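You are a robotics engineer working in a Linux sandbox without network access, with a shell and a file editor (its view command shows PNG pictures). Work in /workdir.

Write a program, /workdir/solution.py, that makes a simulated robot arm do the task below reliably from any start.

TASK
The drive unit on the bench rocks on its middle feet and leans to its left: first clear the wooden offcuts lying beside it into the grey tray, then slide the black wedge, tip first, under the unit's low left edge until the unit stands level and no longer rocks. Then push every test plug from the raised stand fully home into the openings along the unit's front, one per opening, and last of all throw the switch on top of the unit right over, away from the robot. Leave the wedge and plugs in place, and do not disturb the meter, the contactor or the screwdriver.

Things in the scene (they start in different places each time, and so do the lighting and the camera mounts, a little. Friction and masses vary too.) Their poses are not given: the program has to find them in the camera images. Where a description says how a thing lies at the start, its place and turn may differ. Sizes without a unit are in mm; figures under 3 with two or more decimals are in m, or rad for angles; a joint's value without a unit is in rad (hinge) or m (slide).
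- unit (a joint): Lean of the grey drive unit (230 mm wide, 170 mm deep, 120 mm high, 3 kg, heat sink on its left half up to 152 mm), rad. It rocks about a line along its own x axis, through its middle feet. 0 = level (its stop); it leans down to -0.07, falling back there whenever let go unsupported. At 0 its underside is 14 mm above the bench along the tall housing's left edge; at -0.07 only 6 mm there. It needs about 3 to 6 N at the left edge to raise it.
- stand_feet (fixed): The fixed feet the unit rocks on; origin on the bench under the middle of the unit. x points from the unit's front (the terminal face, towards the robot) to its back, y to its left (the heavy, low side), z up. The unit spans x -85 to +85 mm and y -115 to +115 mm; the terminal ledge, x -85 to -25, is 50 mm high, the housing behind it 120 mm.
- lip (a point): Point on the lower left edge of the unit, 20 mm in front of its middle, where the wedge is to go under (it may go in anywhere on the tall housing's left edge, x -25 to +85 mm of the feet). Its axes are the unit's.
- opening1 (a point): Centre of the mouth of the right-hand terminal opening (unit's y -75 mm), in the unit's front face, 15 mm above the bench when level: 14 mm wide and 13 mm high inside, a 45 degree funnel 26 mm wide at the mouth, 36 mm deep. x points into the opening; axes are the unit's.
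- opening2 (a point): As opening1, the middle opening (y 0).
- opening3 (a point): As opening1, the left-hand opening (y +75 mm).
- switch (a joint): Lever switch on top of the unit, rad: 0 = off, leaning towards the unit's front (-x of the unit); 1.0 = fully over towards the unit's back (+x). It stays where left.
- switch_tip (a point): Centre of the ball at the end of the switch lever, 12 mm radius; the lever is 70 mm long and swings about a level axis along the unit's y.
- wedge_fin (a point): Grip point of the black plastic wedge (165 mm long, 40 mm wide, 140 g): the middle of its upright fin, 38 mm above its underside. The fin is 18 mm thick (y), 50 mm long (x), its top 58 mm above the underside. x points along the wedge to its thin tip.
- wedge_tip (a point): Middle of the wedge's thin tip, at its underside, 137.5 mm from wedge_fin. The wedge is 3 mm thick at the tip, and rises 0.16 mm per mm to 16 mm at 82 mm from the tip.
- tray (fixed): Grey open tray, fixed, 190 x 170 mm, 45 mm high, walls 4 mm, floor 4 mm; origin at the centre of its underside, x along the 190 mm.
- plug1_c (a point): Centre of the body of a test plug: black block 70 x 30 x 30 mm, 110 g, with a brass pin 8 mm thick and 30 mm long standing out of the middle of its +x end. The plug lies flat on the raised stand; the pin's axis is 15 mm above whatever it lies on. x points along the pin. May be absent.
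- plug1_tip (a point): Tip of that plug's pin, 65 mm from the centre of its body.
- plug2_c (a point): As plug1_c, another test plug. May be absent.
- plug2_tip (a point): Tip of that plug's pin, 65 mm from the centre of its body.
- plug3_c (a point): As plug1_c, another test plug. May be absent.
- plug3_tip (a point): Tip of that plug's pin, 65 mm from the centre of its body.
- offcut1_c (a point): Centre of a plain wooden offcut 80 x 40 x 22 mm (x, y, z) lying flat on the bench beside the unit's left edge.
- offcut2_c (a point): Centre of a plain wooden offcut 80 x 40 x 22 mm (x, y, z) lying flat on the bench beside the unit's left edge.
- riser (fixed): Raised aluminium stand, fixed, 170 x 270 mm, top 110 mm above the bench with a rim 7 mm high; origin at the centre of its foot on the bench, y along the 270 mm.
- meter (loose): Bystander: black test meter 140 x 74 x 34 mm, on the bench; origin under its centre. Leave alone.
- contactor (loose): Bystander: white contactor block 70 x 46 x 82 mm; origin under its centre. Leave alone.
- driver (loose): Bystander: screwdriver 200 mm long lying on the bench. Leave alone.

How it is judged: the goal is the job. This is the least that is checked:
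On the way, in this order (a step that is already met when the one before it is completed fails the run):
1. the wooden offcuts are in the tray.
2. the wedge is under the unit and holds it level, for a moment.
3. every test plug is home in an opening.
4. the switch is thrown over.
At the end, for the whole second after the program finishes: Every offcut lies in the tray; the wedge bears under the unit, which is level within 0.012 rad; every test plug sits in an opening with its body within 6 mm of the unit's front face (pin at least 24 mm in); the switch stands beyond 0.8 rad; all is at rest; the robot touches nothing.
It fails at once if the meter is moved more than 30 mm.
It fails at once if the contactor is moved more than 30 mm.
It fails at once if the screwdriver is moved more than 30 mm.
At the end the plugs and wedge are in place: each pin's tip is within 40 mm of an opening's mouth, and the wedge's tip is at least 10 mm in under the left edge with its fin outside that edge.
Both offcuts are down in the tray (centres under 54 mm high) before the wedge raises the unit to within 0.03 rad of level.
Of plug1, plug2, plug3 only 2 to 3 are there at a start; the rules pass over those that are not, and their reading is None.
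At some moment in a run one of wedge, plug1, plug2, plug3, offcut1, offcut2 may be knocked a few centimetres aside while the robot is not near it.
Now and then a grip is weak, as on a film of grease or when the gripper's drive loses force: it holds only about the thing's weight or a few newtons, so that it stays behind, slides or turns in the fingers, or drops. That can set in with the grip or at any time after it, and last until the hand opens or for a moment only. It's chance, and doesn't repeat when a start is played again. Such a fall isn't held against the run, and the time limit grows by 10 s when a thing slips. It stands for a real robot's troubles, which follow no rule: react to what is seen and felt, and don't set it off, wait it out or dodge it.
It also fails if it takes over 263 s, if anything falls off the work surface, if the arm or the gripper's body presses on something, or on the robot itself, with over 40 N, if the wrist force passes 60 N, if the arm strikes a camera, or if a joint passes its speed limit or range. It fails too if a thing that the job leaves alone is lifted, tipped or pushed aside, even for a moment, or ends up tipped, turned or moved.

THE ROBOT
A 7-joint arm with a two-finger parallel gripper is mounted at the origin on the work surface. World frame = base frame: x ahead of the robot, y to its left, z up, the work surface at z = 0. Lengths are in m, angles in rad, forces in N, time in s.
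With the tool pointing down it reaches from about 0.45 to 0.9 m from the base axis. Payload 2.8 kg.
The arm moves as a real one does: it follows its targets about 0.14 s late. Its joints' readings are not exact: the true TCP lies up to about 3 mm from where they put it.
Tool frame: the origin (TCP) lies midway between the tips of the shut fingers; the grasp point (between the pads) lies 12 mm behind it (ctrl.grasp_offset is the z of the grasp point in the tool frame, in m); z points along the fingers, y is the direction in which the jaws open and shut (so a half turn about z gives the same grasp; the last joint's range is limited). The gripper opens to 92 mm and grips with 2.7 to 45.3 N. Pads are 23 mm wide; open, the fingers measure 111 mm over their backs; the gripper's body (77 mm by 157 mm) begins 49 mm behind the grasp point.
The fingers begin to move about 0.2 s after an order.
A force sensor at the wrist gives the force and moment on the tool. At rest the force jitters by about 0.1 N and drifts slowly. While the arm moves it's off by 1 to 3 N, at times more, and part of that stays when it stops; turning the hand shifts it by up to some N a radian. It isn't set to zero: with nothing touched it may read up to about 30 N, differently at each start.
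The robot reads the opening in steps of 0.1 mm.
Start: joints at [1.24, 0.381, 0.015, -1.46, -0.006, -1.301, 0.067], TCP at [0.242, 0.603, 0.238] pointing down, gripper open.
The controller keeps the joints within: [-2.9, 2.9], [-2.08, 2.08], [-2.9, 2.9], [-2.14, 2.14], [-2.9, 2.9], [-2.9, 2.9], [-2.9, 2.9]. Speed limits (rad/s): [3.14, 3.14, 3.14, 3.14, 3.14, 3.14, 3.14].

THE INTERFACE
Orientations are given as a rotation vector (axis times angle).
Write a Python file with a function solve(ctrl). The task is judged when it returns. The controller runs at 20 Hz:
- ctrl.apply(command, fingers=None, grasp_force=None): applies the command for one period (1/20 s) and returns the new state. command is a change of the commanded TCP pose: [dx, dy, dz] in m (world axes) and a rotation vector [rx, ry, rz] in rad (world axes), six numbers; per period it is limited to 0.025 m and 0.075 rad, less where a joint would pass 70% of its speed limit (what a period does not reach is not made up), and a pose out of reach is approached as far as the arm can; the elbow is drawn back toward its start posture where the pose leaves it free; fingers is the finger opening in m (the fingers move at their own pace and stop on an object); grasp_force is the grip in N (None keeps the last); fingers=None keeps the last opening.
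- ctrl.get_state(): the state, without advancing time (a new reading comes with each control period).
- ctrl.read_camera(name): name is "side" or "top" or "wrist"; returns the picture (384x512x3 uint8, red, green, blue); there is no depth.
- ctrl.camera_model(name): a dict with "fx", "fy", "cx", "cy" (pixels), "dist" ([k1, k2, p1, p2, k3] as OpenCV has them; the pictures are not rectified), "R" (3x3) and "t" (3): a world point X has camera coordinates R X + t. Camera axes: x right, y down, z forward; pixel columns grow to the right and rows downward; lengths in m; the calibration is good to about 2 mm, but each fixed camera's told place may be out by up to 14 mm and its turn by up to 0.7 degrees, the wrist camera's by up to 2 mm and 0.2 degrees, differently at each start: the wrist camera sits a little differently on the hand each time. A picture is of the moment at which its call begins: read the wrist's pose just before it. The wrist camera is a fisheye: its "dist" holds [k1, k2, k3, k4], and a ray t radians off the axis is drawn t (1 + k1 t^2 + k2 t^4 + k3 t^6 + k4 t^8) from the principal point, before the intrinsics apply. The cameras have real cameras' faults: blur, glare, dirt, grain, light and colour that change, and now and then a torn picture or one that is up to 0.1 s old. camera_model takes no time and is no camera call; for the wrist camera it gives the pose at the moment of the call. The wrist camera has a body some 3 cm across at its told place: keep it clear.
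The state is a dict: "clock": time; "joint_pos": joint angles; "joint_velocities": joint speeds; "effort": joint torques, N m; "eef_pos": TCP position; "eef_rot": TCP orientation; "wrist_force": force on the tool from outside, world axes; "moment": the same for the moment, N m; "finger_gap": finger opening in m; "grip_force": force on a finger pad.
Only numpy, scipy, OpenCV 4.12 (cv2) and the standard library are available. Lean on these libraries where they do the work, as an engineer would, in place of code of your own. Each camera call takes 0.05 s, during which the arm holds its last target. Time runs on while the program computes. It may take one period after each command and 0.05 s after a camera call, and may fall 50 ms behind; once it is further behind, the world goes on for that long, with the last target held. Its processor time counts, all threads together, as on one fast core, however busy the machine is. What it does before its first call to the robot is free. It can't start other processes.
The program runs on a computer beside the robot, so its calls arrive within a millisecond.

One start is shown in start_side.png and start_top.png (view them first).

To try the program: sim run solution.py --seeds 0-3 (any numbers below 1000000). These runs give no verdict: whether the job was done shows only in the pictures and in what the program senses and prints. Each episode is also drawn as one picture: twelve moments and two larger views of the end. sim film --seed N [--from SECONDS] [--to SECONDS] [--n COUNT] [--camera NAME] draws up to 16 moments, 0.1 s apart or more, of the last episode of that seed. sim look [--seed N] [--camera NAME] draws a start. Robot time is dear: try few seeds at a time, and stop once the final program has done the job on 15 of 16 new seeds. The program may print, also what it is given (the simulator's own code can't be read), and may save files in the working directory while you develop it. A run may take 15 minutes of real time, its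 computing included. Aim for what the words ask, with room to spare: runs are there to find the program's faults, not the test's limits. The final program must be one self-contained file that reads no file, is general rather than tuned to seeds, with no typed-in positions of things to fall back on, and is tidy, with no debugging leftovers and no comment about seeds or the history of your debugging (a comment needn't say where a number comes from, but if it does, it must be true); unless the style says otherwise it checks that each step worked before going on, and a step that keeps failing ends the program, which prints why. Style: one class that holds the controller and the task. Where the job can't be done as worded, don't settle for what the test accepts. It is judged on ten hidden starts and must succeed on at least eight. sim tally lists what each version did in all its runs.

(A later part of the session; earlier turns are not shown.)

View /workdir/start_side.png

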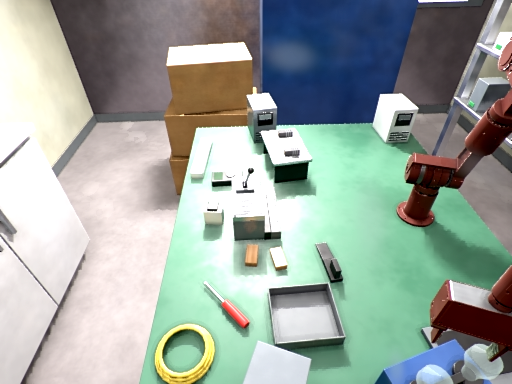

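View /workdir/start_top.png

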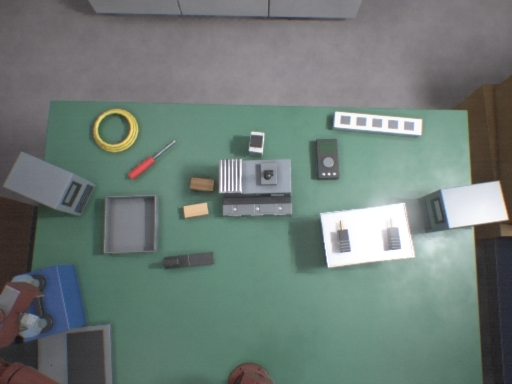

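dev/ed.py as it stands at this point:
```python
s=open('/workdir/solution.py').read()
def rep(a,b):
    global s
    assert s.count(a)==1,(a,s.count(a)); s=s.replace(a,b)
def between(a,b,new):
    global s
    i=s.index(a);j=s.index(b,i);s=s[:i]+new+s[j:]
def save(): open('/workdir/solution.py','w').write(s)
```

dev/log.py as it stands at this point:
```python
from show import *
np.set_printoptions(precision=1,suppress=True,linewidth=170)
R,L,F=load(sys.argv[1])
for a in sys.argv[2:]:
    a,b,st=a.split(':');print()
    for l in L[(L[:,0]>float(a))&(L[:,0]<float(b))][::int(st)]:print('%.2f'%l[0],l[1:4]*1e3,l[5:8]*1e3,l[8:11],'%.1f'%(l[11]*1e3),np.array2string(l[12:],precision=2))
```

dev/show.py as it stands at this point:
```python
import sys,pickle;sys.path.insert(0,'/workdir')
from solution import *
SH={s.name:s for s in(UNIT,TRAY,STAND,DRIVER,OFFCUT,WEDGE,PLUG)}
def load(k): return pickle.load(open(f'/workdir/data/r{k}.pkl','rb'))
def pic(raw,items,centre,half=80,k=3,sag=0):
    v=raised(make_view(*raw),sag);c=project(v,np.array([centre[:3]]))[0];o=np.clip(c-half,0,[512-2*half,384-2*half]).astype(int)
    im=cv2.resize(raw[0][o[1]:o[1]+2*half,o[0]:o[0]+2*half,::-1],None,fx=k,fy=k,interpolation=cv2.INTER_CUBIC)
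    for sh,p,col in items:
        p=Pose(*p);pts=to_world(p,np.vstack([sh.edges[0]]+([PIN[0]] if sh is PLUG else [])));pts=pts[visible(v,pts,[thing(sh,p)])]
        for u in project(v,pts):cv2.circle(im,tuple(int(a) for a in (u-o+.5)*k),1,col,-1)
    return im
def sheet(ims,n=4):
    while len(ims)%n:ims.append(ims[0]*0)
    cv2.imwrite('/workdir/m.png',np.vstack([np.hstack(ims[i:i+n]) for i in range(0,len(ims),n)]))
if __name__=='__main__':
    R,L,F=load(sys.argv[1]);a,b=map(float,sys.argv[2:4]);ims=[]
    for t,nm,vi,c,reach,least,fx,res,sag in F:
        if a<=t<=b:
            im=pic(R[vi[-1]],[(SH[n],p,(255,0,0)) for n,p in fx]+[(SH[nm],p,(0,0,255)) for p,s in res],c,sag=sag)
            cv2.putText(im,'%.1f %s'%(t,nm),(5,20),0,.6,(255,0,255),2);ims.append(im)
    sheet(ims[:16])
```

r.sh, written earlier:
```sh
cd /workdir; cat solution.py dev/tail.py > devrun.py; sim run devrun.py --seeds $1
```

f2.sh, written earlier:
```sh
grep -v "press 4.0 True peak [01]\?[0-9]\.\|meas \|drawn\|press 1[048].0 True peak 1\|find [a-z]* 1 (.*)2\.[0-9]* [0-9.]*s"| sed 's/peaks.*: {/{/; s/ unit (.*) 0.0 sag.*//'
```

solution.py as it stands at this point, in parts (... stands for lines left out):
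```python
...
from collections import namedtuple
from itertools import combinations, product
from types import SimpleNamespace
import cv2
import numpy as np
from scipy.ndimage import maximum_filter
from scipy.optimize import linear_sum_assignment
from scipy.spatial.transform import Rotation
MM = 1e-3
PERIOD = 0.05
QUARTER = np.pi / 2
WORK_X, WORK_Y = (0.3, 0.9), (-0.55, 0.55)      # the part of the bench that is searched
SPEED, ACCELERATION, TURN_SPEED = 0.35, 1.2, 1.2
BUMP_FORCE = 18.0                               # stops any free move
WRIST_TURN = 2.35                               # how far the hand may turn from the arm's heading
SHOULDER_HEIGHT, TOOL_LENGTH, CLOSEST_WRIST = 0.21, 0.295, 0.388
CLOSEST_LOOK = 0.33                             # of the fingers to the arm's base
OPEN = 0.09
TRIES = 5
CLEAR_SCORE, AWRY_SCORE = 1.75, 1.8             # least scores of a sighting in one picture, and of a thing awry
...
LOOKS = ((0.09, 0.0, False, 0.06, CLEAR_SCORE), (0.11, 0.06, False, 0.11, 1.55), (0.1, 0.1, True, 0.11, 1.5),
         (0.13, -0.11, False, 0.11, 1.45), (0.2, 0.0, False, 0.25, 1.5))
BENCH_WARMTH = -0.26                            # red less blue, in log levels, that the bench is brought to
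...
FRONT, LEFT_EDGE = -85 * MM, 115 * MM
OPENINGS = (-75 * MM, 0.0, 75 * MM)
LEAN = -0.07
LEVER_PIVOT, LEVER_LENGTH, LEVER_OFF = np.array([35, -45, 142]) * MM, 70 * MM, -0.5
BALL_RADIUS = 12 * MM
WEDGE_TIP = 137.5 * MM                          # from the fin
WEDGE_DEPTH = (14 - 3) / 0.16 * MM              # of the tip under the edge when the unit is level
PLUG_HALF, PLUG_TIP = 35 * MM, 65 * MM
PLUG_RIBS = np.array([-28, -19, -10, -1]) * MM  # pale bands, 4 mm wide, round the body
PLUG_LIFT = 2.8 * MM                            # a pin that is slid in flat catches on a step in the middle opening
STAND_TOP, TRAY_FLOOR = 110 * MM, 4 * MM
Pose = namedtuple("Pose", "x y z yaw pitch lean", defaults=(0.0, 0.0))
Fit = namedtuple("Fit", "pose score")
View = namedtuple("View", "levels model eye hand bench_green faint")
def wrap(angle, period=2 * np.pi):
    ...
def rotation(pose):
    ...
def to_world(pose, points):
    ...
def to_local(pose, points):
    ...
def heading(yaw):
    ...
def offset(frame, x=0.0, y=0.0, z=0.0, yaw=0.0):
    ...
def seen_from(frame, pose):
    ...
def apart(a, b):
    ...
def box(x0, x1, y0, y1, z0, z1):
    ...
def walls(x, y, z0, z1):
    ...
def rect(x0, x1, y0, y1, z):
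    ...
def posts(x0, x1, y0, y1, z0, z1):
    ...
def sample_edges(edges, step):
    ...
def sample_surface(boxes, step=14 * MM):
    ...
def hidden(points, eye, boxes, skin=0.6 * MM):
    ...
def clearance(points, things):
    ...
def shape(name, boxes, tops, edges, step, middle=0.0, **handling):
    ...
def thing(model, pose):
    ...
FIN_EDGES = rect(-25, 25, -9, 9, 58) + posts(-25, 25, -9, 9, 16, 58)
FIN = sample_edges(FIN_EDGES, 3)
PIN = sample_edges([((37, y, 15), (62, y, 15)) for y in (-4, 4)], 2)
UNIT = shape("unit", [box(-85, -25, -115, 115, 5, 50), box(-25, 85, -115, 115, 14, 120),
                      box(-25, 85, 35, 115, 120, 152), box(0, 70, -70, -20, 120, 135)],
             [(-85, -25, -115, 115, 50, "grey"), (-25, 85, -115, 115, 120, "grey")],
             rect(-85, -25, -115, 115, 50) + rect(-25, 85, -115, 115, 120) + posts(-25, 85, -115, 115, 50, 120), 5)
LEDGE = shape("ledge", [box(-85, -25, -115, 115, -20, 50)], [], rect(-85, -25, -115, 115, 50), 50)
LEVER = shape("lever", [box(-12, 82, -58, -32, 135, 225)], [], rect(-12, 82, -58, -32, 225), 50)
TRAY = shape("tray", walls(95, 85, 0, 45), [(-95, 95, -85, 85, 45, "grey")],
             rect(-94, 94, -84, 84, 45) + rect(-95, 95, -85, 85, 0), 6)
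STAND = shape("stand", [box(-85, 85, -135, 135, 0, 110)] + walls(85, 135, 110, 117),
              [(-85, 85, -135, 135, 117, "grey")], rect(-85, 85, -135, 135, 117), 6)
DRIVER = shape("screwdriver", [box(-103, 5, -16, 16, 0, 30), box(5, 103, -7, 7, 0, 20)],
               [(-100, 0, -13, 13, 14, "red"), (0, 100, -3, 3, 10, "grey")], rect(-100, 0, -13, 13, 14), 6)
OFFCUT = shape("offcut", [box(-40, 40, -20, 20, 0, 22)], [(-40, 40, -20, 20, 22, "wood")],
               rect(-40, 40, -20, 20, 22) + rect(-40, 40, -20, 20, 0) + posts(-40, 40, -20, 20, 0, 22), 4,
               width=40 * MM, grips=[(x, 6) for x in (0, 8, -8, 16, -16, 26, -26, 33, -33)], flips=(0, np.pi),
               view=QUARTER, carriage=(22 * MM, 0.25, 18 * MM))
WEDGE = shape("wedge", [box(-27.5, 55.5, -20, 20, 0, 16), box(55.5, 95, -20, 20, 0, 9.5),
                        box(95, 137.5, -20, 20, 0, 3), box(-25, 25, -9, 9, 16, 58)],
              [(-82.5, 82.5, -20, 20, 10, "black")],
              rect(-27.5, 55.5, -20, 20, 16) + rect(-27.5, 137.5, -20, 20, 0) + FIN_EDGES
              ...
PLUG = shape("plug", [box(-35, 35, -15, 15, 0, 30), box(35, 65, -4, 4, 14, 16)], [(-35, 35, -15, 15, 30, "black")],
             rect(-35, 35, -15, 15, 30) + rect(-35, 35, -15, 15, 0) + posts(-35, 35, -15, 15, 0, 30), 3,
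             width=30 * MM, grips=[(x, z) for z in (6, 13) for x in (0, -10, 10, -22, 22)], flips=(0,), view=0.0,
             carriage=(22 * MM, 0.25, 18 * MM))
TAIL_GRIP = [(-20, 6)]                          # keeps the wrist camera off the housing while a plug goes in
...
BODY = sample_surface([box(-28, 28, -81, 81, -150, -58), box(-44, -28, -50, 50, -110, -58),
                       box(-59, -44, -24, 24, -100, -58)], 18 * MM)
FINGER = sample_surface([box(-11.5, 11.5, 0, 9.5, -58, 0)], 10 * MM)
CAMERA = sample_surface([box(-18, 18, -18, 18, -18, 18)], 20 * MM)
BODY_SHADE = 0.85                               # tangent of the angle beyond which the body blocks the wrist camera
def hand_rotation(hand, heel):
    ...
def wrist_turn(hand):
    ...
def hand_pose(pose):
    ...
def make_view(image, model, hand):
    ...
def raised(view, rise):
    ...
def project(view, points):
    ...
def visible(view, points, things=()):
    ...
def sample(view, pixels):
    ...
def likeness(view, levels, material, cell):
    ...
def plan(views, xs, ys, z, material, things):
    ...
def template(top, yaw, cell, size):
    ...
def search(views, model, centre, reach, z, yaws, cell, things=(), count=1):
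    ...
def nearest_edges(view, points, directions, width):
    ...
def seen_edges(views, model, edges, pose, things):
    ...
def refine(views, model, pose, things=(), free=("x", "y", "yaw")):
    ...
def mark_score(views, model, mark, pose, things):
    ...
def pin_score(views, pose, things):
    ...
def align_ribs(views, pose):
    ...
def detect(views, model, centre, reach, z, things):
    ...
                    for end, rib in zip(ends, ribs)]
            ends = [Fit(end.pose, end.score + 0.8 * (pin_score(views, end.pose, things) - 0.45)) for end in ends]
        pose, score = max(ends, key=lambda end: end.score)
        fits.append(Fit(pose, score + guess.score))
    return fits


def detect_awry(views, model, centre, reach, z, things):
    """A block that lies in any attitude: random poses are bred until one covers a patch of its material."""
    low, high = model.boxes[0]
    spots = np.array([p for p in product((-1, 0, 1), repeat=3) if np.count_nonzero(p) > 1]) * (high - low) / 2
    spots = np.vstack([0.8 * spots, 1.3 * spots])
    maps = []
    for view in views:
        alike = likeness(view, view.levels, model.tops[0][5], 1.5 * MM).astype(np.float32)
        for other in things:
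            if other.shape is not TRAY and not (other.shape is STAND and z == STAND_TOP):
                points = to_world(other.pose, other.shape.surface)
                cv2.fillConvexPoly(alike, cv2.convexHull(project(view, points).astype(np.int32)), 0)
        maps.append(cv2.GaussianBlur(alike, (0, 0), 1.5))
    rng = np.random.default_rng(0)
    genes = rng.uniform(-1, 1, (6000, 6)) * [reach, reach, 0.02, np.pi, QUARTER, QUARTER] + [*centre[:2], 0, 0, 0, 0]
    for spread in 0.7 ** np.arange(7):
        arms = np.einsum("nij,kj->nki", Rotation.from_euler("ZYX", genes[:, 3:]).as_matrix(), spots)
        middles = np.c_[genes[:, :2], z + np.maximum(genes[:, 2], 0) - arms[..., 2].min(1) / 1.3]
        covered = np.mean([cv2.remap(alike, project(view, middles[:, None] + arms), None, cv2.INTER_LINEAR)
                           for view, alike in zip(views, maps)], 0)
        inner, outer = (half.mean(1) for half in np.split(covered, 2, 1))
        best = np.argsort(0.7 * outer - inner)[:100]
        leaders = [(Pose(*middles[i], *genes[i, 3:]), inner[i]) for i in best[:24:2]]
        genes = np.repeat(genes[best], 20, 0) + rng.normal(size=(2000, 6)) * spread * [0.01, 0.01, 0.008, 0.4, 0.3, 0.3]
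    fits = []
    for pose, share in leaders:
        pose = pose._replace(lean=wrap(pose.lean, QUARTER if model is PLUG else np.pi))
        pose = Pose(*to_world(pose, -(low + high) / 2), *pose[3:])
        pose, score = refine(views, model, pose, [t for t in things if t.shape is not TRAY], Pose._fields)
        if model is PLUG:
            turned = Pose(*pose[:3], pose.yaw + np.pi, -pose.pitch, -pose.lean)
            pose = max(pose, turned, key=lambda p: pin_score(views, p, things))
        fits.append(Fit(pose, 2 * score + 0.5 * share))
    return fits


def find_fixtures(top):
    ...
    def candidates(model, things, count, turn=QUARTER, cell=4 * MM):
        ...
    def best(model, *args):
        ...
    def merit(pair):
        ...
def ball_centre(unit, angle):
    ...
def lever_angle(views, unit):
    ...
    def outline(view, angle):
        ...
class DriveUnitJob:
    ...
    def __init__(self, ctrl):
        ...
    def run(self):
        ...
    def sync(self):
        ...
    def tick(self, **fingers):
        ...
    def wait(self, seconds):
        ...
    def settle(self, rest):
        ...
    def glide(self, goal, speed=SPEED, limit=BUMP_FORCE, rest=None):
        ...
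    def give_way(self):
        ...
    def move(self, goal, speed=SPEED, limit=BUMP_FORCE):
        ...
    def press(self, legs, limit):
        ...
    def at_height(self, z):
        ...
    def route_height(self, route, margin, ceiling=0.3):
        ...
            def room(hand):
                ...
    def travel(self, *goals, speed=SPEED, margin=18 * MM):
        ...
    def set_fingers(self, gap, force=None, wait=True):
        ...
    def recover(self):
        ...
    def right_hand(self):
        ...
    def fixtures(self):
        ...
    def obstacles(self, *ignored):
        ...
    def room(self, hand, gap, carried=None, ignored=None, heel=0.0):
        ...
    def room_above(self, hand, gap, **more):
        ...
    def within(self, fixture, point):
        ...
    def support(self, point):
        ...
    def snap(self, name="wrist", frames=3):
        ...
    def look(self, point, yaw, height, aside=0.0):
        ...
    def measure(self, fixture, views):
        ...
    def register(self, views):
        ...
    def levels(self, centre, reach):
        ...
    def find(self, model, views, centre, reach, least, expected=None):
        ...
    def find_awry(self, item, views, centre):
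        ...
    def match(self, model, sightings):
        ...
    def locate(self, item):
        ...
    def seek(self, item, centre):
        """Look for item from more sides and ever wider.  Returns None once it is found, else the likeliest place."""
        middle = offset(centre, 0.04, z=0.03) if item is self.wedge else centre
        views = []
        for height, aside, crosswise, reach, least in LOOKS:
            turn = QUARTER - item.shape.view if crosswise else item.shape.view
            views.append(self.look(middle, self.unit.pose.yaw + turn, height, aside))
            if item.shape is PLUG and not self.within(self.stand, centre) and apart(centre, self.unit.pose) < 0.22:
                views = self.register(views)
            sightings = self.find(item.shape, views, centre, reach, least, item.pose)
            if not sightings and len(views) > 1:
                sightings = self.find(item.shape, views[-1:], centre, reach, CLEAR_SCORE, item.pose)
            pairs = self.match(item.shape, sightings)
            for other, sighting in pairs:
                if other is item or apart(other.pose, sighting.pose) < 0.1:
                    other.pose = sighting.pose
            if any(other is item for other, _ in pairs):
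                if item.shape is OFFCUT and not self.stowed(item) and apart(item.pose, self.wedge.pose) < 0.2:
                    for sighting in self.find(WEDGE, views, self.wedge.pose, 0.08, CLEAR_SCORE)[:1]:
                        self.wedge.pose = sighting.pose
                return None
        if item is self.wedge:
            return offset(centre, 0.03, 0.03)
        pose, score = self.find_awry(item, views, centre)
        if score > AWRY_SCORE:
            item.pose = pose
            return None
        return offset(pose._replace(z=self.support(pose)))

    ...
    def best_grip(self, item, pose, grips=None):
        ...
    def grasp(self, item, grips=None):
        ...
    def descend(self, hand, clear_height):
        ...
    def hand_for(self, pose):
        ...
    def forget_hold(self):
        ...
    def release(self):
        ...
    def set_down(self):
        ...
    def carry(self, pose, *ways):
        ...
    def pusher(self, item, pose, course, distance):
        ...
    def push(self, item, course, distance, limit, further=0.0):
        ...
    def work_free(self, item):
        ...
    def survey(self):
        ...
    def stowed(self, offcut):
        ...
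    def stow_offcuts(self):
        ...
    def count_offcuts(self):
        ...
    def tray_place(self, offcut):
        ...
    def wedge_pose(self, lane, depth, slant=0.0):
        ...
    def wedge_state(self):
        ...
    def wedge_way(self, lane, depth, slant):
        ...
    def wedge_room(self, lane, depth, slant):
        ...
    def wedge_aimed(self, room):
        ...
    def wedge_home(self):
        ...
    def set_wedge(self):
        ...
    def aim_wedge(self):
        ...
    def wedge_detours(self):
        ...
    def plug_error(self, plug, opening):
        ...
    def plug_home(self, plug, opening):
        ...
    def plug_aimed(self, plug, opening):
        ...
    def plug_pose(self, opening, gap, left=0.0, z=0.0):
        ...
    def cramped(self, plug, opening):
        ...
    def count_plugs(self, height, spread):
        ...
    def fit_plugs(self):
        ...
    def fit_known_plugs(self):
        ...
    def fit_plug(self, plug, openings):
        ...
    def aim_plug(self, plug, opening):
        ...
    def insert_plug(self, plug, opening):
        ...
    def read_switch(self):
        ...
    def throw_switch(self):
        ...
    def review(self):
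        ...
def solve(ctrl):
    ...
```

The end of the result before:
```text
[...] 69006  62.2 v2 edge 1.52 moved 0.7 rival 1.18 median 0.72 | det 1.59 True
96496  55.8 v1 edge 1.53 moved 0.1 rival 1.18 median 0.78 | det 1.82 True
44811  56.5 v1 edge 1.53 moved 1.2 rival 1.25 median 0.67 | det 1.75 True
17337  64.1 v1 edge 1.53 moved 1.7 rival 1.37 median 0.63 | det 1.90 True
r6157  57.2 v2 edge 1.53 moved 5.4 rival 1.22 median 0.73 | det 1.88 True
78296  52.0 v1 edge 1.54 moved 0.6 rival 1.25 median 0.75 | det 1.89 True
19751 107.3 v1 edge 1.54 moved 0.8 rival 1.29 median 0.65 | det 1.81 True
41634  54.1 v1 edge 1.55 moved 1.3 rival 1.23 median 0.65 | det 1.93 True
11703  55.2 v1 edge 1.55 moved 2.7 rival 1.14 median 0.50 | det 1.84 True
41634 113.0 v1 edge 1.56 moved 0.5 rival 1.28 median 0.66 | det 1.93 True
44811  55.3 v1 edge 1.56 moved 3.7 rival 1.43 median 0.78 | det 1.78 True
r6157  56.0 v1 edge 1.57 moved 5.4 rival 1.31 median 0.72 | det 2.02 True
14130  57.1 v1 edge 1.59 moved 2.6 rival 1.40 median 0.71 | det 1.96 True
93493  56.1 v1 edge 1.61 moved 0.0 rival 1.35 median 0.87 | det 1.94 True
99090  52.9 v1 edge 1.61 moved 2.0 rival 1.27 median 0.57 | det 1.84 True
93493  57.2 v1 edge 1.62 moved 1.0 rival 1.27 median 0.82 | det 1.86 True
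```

```bash
cd /workdir/dev && python3 - <<'E'
from ed import *
rep('''def detect_awry(''','''def confirm_wedge(views, pose, things):
    """A sighting of the half-hidden wedge if its edges fit at pose clearly better than around it, else none."""
    def fit(x, y):
        there, score = refine(views, WEDGE, offset(pose, x * MM, y * MM), things)
        return Fit(there, score + mark_score(views, WEDGE, FIN, there, things))

    here = fit(0, 0)
    around = [fit(x, y) for x, y in product((-30, -20, -12, 0, 12), (-12, 0, 12))]
    rival = max((other.score for other in around if apart(other.pose, here.pose) > 6 * MM), default=0.0)
    return [here] if here.score > max(0.85, rival + 0.1) else []


def detect_awry(''')
rep('''            if not sightings and len(views) > 1:
''','''            if not sightings and item is self.wedge and item.done:
                sightings = confirm_wedge(views[-1:], item.pose, self.fixtures())
            if not sightings and len(views) > 1:
''')
save()
E
cd ..; awk 'length>120' solution.py; sh r.sh 305,401,402,404 | sh f2.sh | grep -v "find [a-z]* [0-9] .*[2]\.[0-9][0-9] "
```

```text
seed 305: ran (132.35 s, 12.95 s of it while the program computed)
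  {'wrist_N': 18.75, 'joint_speed': 0.5}
  printed:
     36.5 find wedge 1  0.2s
     37.7 find wedge 2 (441.1 145.7 0 4.654)1.41 0.5s
     37.7  wedge [-0.2147  0.0462 -0.0786]
     48.9  wedge [ 0.0127 -0.0169  0.0044]
     58.3 find wedge 1  0.2s
     59.5 find wedge 2  0.5s
     59.5 find wedge 1  0.3s
     62.9 find wedge 3  0.6s
     62.9 find wedge 1  0.3s
     66.4 find wedge 4  0.7s
     66.4  wedge [ 0.0128  0.0654 -0.0104]
     82.3  plug err [ 0.0374 -0.0063 -0.0423]
     89.5 find plug 1 (530.8 16.9 0 -0.001)1.77 0.2s
     89.5  plug err [ 0.0012 -0.003  -0.0229]
    101.0  plug err [ 0.0376 -0.001   0.0084]
    107.9  plug err [0.0022 0.002  0.0176]
    112.0 find plug 2  0.7s
    119.9 switch 0.9800000000000003
    125.1 find wedge 1  0.2s
    126.4 find wedge 2  0.5s
    126.4  wedge [0.0165 0.0676 0.0203]
    129.5  plug err [0.0024 0.0005 0.0006]
    130.7 find plug 1 (531.2 17.0 0 0.000)1.77 0.2s
    130.7  plug err [ 0.0001 -0.0025 -0.0256]
    Job done after 131 s.
    key 48609
seed 401: ran (131.95 s, 10.05 s of it while the program computed)
  {'wrist_N': 19.2, 'joint_speed': 0.38}
  printed:
     36.7  wedge [-0.2346 -0.053  -0.0358]
     46.4  wedge [ 0.0126 -0.0163  0.009 ]
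     55.9  wedge [0.0123 0.0654 0.0151]
     60.4 find plug 2 (465.6 -464.6 110 6.184)1.89 0.7s
     62.9 find plug 1 (465.3 -464.2 110 6.184)1.73 0.3s
     73.2  plug err [ 0.0386 -0.0016  0.0103]
     80.3  plug err [ 0.0006 -0.0008 -0.007 ]
     84.6 find plug 2 (479.0 -389.9 110 6.105)1.91 0.7s
     86.6 find plug 1 (478.4 -390.1 110 6.096)1.64 0.3s
    90 s, fit_plugs: the plug slipped out of the fingers
     92.0 find plug 1 (479.6 -388.2 110 6.090)1.62 0.3s
    101.8  plug err [ 0.0371 -0.0022 -0.0118]
    108.6  plug err [ 0.002  -0.0005 -0.0151]
    112.7 find plug 2  0.8s
    120.8 switch 1.0000000000000002
    126.2 find wedge 1 (671.2 146.8 0 4.823)1.83 0.2s
    126.2  wedge [0.0108 0.0694 0.0196]
    129.2  plug err [ 0.0005 -0.0006 -0.0099]
    130.3  plug err [0.0021 0.0027 0.0208]
    Job done after 130 s.
    key 32663
seed 402: ran (154.59 s, 9.49 s of it while the program computed)
  {'wrist_N': 19.07, 'joint_speed': 0.58}
  printed:
     35.6  wedge [-0.1586 -0.0586  0.0035]
     44.4  wedge [ 0.0125 -0.0168  0.0021]
     53.5  wedge [ 0.0132  0.0655 -0.001 ]
     70.6  plug err [ 0.038  -0.0041 -0.0032]
     77.8  plug err [ 0.0006 -0.0013  0.0067]
     91.5  plug err [0.0384 0.     0.0004]
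     97.7  plug err [0.031  0.0013 0.0087]
    100.7 find wedge 1 (568.6 144.5 0 4.672)1.92 0.2s
    100.7  wedge [0.0126 0.0699 0.0065]
    101 s, fit_plugs: the plug stands 31 mm off the unit
    105.7  plug err [0.031  0.0019 0.0164]
    112.8  plug err [ 0.0015 -0.0003  0.0113]
    124.3 press 4.0 True peak 21.5
    126.3  plug err [ 0.0389 -0.0014 -0.0048]
    133.8  plug err [ 0.0009 -0.0006  0.0072]
    141.6 switch 1.0000000000000002
    147.0  wedge [0.0117 0.0712 0.0019]
    150.2  plug err [ 0.0003 -0.0014  0.0034]
    151.6  plug err [ 0.0014 -0.0004  0.0065]
    153.0  plug err [ 0.0011 -0.0018 -0.0123]
    Job done after 153 s.
    key 27809
seed 404: ran (147.31 s, 9.56 s of it while the program computed)
  {'wrist_N': 18.81, 'joint_speed': 0.47}
  printed:
    17 s, stow_offcuts: the offcut slipped out of the fingers
     27.7 find offcut 1 (447.0 444.1 4 1.619)1.85 0.1s
     38.6 find offcut 1 (523.1 447.9 4 1.616)1.85 0.1s
     39.7 find offcut 1 (523.2 447.8 4 1.631)1.80 (448.3 443.4 4 1.617)1.73 0.2s
     41.6  wedge [-0.1508 -0.0191 -0.1014]
     50.1  wedge [ 0.0135 -0.0165  0.0012]
     59.6 find wedge 1 (570.6 171.6 0 4.728)1.92 0.2s
     59.6  wedge [0.0163 0.0642 0.0001]
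     75.5  plug err [ 0.0555 -0.0052  0.0064]
     83.7 find plug 1 (438.1 -93.5 0 0.005)1.67 0.2s
     83.7  plug err [-0.0002 -0.0041 -0.0057]
     97.3  plug err [0.0381 0.0012 0.0084]
    104.5 find plug 1 (436.2 54.5 0 0.023)1.93 0.2s
    104.5  plug err [-0.0004 -0.0025  0.0072]
    118.5  plug err [ 0.039  -0.0024  0.0067]
    125.9 find plug 1 (436.1 -18.8 0 0.023)1.98 0.2s
    125.9  plug err [ 0.0008 -0.0016  0.0113]
    133.8 switch 1.02
    136.7 find offcut 1 (523.9 447.4 4 1.631)1.80 (448.9 443.1 4 1.621)1.76 0.2s
    139.1 find wedge 1 (570.7 170.7 0 4.724)1.95 0.2s
    139.1  wedge [0.016  0.0669 0.0001]
    142.3 find plug 1 (436.8 -19.6 0 0.015)1.98 0.2s
    142.3  plug err [ 0.0004 -0.0021  0.0006]
    143.7 find plug 1 (436.4 53.6 0 0.008)1.83 0.2s
    143.7  plug err [-0.0005 -0.0035 -0.0087]
    145.7 find plug 1 (438.4 -94.0 0 0.004)1.81 0.2s
    145.7  plug err [-0.0009 -0.0042 -0.0132]
    Job done after 146 s.
    key 61193
4 run
```

```bash
cd /workdir && python3 dev/log.py 27809 94:97:2 108.5:111.8:3 128:132:3| cut -c1-75; cd dev; cat > pl.py <<'E'
from show import *
R,L,F=load(32663);ims=[]
for t,nm,vi,c,reach,least,fx,res,sag in F:
    if nm=='plug' and len(vi)==2:
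        things=[thing(SH[n],Pose(*p)) for n,p in fx]
        views=[raised(make_view(R[i][0].astype(float),*R[i][1:]),sag) for i in vi]
        for vs in (views,views[:1],views[1:]):
            f=sorted(detect(vs,PLUG,Pose(*c),reach,.11,things),key=lambda f:-f.score)[:4]
            print('%.1f'%t,len(vs),[(np.round(x.pose[:4],3).tolist(),round(float(x.score),2)) for x in f])
        for i in vi: ims.append(pic(R[i],[(PLUG,p,(0,0,255)) for p,s in res],(c[0],c[1],.11),half=110,k=2,sag=sag))
sheet(ims,4)
E
python3 pl.py
```

View /workdir/m.png

```text

94.02 [369.6 -29.2  10. ] [370.3 -30.4  15. ] [ 2.8 -1.2  2.5] 52.0 [ 1.   
94.12 [369.6 -29.2   6.5] [370.2 -30.2  11.3] [ 2.8 -1.5  2.6] 52.0 [ 1.   
94.22 [369.6 -29.2   6. ] [370.  -30.1   8. ] [ 3.  -1.4  2.7] 52.0 [ 0.99 
94.32 [369.6 -29.2   6. ] [369.9 -30.6   6.6] [ 3.  -1.7  2.8] 52.0 [ 0.99 
94.42 [369.6 -29.2   6. ] [369.9 -30.3   6.2] [ 2.8 -1.3  2.7] 52.0 [ 0.99 
94.52 [369.6 -29.2   6. ] [369.9 -30.3   6.2] [ 2.9 -1.3  2.9] 52.0 [ 0.99 
94.62 [369.6 -29.2   6. ] [369.9 -30.2   6.1] [ 2.9 -1.2  2.7] 46.4 [ 0.99 
94.72 [369.6 -29.2   6. ] [369.9 -30.1   6.1] [ 3.  -1.2  3. ] 29.9 [ 0.99 
94.82 [369.6 -29.2   6. ] [369.9 -30.1   6.1] [ 2.5 -1.6  3. ] 29.9 [ 0.99 
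94.92 [369.8 -29.2   7.2] [369.9 -30.    6.1] [ 2.3 -1.8  3.1] 29.9 [ 0.99 
95.02 [369.9 -29.2   8.9] [370.  -29.2   6.1] [ 2.9 -1.9  2.2] 29.9 [ 0.99 
95.12 [372.9 -29.3   8.9] [370.1 -28.1   6.8] [ 3.  -1.2  1.6] 29.9 [ 0.99 
95.22 [375.9 -29.4   8.9] [371.5 -27.6   7.4] [ 3.1 -1.4  1.6] 29.9 [ 1.   
95.32 [378.9 -29.6   8.9] [373.3 -27.5   7.8] [ 2.4 -1.3  1.4] 29.9 [ 1.   
95.42 [381.9 -29.7   8.9] [377.2 -28.3   8.7] [ 2.5 -1.3  1.9] 29.9 [ 0.99 
95.52 [384.9 -29.8   8.9] [377.4 -29.7   9.2] [-4.7  1.   1.7] 29.9 [ 0.99 
95.62 [387.9 -30.    8.9] [377.7 -29.7   8.9] [-9.6  2.2  3.8] 29.9 [ 0.98 
95.72 [377.3 -29.7   8.8] [378.1 -29.6   8.6] [-12.5   3.9   4.9] 29.9 [ 0.
95.82 [377.3 -29.7   8.8] [377.9 -29.2   8.7] [-3.1 -0.6  1.4] 29.9 [ 0.98 
95.92 [377.3 -29.7   8.8] [377.5 -29.    8.8] [-0.7 -1.1  0.3] 29.9 [ 0.99 
96.02 [377.3 -29.7   8.8] [377.4 -29.    8.8] [-0.9 -0.4  0.1] 29.9 [ 0.99 
96.12 [377.3 -29.7   8.8] [380.5 -29.5   9.3] [ 4.5 -0.2  3.4] 35.3 [ 0.99 
96.22 [377.3 -29.7   8.8] [380.8 -31.3   9.6] [ 2.6 -1.5  2.6] 41.2 [ 0.99 
96.32 [377.3 -29.7  17.8] [379.9 -32.   10.2] [ 3.3 -1.   1.9] 41.9 [ 0.99 
96.42 [377.3 -29.7  29.8] [377.9 -32.7  15.9] [ 3.2 -2.1  1.8] 41.9 [ 1.   
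96.52 [377.3 -29.7  41.8] [377.  -31.2  26.4] [ 2.8 -0.9  3. ] 42.1 [ 1.01 
96.62 [377.3 -29.7  53.8] [377.2 -30.4  38.3] [ 2.6 -1.8  2.9] 42.1 [ 1.03 
96.72 [377.3 -29.7  65.8] [377.6 -30.   50.5] [ 2.7 -1.8  2.5] 42.1 [ 1.05 
96.82 [377.3 -29.7  70. ] [377.9 -29.5  62.1] [ 2.4 -1.7  2.9] 42.1 [ 1.06 
96.92 [377.3 -29.7  79. ] [378.1 -28.5  69. ] [ 2.5 -1.   1.8] 42.1 [ 1.07 

108.52 [377.2 -29.5   6. ] [377.1 -29.4   6.1] [ 2.9 -1.3  2.6] 52.0 [ 0.98
108.67 [377.2 -29.5   6. ] [377.2 -29.6   6.1] [ 2.9 -1.1  2.6] 52.0 [ 0.98
108.82 [377.2 -29.5   6. ] [377.2 -29.6   6.1] [ 2.9 -1.1  2.6] 36.2 [ 0.98
108.97 [377.2 -29.5   6. ] [377.1 -29.5   6.1] [ 3.  -1.3  2.6] 29.9 [ 0.98
109.12 [377.1 -29.9   8.5] [376.9 -29.6   6.2] [ 2.7 -1.3  1.3] 29.9 [ 0.98
109.27 [380.1 -30.1   8.9] [375.5 -29.5   7.8] [ 2.9 -1.3  1.4] 29.9 [ 0.98
109.42 [384.6 -30.3   8.9] [379.3 -29.6   8.8] [ 2.7 -1.5  1.1] 29.9 [ 0.98
109.57 [389.1 -30.5   8.9] [383.7 -29.8   9.1] [ 1.7 -1.1 -1.2] 29.9 [ 0.97
109.72 [393.6 -30.7   8.9] [388.9 -30.3   9. ] [ 2.1 -1.4 -0.8] 29.9 [ 0.96
109.87 [398.1 -30.9   8.9] [393.8 -30.7   8.9] [ 1.8 -1.4 -0.8] 29.9 [ 0.96
110.02 [402.6 -31.1   8.9] [398.5 -31.    8.9] [ 1.5 -1.2 -1. ] 29.9 [ 0.95
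110.17 [404.8 -31.2   8.9] [402.7 -31.3   8.8] [ 1.9 -1.4 -1.2] 29.9 [ 0.94
110.32 [407.1 -31.3   8.9] [404.9 -31.7   8.8] [ 1.8 -1.2 -1.3] 29.9 [ 0.94
110.47 [409.3 -31.4   8.9] [406.9 -31.7   8.8] [ 0.2 -1.3 -0.4] 29.9 [ 0.93
110.62 [411.6 -31.5   8.9] [406.8 -31.9   8.8] [-4.8 -0.2  3.2] 29.9 [ 0.93
110.77 [413.8 -31.6   8.9] [406.8 -32.1   8.5] [-8.2  0.6  5.1] 29.9 [ 0.93
110.92 [406.4 -32.1   8.3] [407.  -32.1   8.2] [-10.8   2.2   7. ] 29.9 [ 0
111.07 [406.4 -32.1   8.3] [406.9 -32.2   7.7] [-2.  -0.7  5.2] 29.9 [ 0.93
111.22 [406.4 -32.1   8.3] [406.9 -32.2   7.6] [-0.4 -1.   3.3] 29.9 [ 0.93
111.37 [406.4 -32.1   8.3] [409.7 -32.7   8. ] [ 3.2 -1.1  3. ] 39.7 [ 0.93
111.52 [406.4 -32.1  17.3] [409.  -32.8   9.1] [ 3.1 -1.1  2.1] 41.9 [ 0.93
111.67 [406.4 -32.1  50.3] [405.8 -34.2  23.6] [ 3.1 -1.   1.5] 41.9 [ 0.95

128.03 [ 365.7 -103.6   34.5] [ 366.2 -103.5   37.8] [ 3.2 -1.5  3.1] 52.0 
128.18 [ 365.7 -103.6   29.2] [ 366.1 -102.9   33.7] [ 3.3 -1.6  2.9] 52.0 
128.33 [ 365.7 -103.6   24. ] [ 365.9 -102.7   28.4] [ 2.8 -1.6  2.9] 52.0 
128.48 [ 365.7 -103.6   18.7] [ 365.8 -103.    23.1] [ 2.9 -1.8  3.2] 52.0 
128.63 [ 365.7 -103.6   13.5] [ 365.7 -103.4   17.9] [ 2.7 -1.7  2.7] 52.0 
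128.78 [ 365.7 -103.6    8.2] [ 365.6 -103.6   12.7] [ 2.7 -1.6  2.8] 52.0 
128.93 [ 365.7 -103.6    6. ] [ 365.5 -103.7    7.7] [ 3.  -1.2  2.4] 52.0 
129.08 [ 365.7 -103.6    6. ] [ 365.4 -104.3    6.1] [ 2.9 -1.4  2.8] 52.0 
129.23 [ 365.7 -103.6    6. ] [ 365.4 -104.6    6.1] [ 2.9 -1.4  2.8] 52.0 
129.38 [ 365.7 -103.6    6. ] [ 365.5 -104.6    6.1] [ 2.9 -1.4  2.8] 36.2 
129.53 [ 365.7 -103.6    6. ] [ 365.3 -104.3    6.1] [ 2.8 -1.3  3. ] 29.9 
129.68 [ 365.5 -102.8    8.3] [ 365.5 -104.1    6.2] [ 3.1 -1.3  1.5] 29.9 
129.83 [ 368.4 -102.7    8.9] [ 364.9 -102.5    7.5] [ 2.7 -1.6  1.8] 29.9 
129.98 [ 372.9 -102.9    8.9] [ 367.6 -100.5    8.7] [ 2.7 -1.4  1.6] 29.9 
130.13 [ 377.4 -103.1    8.9] [ 373.1 -102.3    9.7] [ 2.9 -1.5  1.7] 29.9 
130.28 [ 381.9 -103.4    8.9] [ 377.1 -103.     9.1] [ 2.8 -1.2 -0. ] 29.9 
130.43 [ 386.4 -103.6    8.9] [ 382.  -103.9    8.9] [ 2.  -1.6  0.2] 29.9 
130.58 [ 390.9 -103.8    8.9] [ 386.6 -104.5    8.9] [ 2.2 -1.5  0.1] 29.9 
130.73 [ 395.4 -104.     8.9] [ 391.3 -104.4    8.8] [ 2.1 -1.4 -0.1] 29.9 
130.88 [ 399.9 -104.2    8.9] [ 395.9 -104.3    8.8] [ 2.1 -1.3 -0.1] 29.9 
131.03 [ 401.8 -104.3    8.9] [ 399.6 -104.2    8.8] [ 2.2 -1.5 -0.4] 29.9 
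131.18 [ 404.1 -104.4    8.9] [ 402.  -104.3    8.8] [ 2.  -1.3 -0.5] 29.9 
131.33 [ 406.3 -104.5    8.9] [ 403.2 -104.4    8.7] [-0.4 -0.2  0.9] 29.9 
131.48 [ 408.5 -104.6    8.9] [ 403.2 -104.6    8.7] [-5.   0.8  4.2] 29.9 
131.63 [ 410.8 -104.7    8.9] [ 403.2 -104.9    8.3] [-7.7  1.2  4.5] 29.9 
131.78 [ 411.3 -104.7    8.9] [ 403.2 -105.2    7.9] [-9.9  1.6  5. ] 29.9 
131.93 [ 412.  -104.8    8.9] [ 403.2 -105.2    7.8] [-10.6   1.9   5.7] 29
60.4 2 [([0.466, -0.465, 0.11, 6.184], 1.89), ([0.466, -0.465, 0.11, -0.096], 1.78), ([0.478, -0.389, 0.11, 6.118], 1.57), ([0.441, -0.402, 0.11, 4.561], 1.23)]
60.4 1 [([0.479, -0.389, 0.11, 6.117], 2.22), ([0.465, -0.464, 0.11, 6.186], 1.94), ([0.456, -0.464, 0.11, 6.199], 1.57), ([0.434, -0.472, 0.11, 1.434], 1.4)]
60.4 1 [([0.466, -0.465, 0.11, 6.179], 1.89), ([0.434, -0.458, 0.11, 1.458], 1.44), ([0.443, -0.389, 0.11, 4.577], 1.37), ([0.478, -0.39, 0.11, 6.111], 1.29)]
84.6 2 [([0.479, -0.39, 0.11, 6.105], 1.91), ([0.479, -0.39, 0.11, -0.174], 1.6), ([0.45, -0.365, 0.11, 1.502], 0.91), ([0.446, -0.384, 0.11, 1.403], 0.85)]
84.6 1 [([0.478, -0.39, 0.11, 6.106], 2.58), ([0.478, -0.391, 0.11, -0.106], 1.97), ([0.51, -0.394, 0.11, 3.027], 1.14), ([0.437, -0.473, 0.11, 1.425], 1.04)]
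84.6 1 [([0.479, -0.391, 0.11, 6.095], 1.69), ([0.444, -0.383, 0.11, 1.384], 1.16), ([0.449, -0.364, 0.11, 1.556], 1.15), ([0.623, -0.272, 0.11, 3.636], 1.04)]
112.7 2 [([0.435, -0.453, 0.11, 1.447], 0.61), ([0.456, -0.305, 0.11, 4.57], 0.58), ([0.587, -0.482, 0.11, 4.598], 0.57), ([0.452, -0.334, 0.11, 1.426], 0.56)]
112.7 1 [([0.436, -0.474, 0.11, 1.429], 1.02), ([0.629, -0.334, 0.11, 3.633], 1.01), ([0.621, -0.337, 0.11, 2.023], 0.82), ([0.627, -0.349, 0.11, 0.855], 0.72)]
112.7 1 [([0.624, -0.272, 0.11, 3.623], 1.06), ([0.456, -0.284, 0.11, 4.575], 1.03), ([0.455, -0.292, 0.11, 4.6], 1.03), ([0.45, -0.333, 0.11, 1.418], 0.99)]
```

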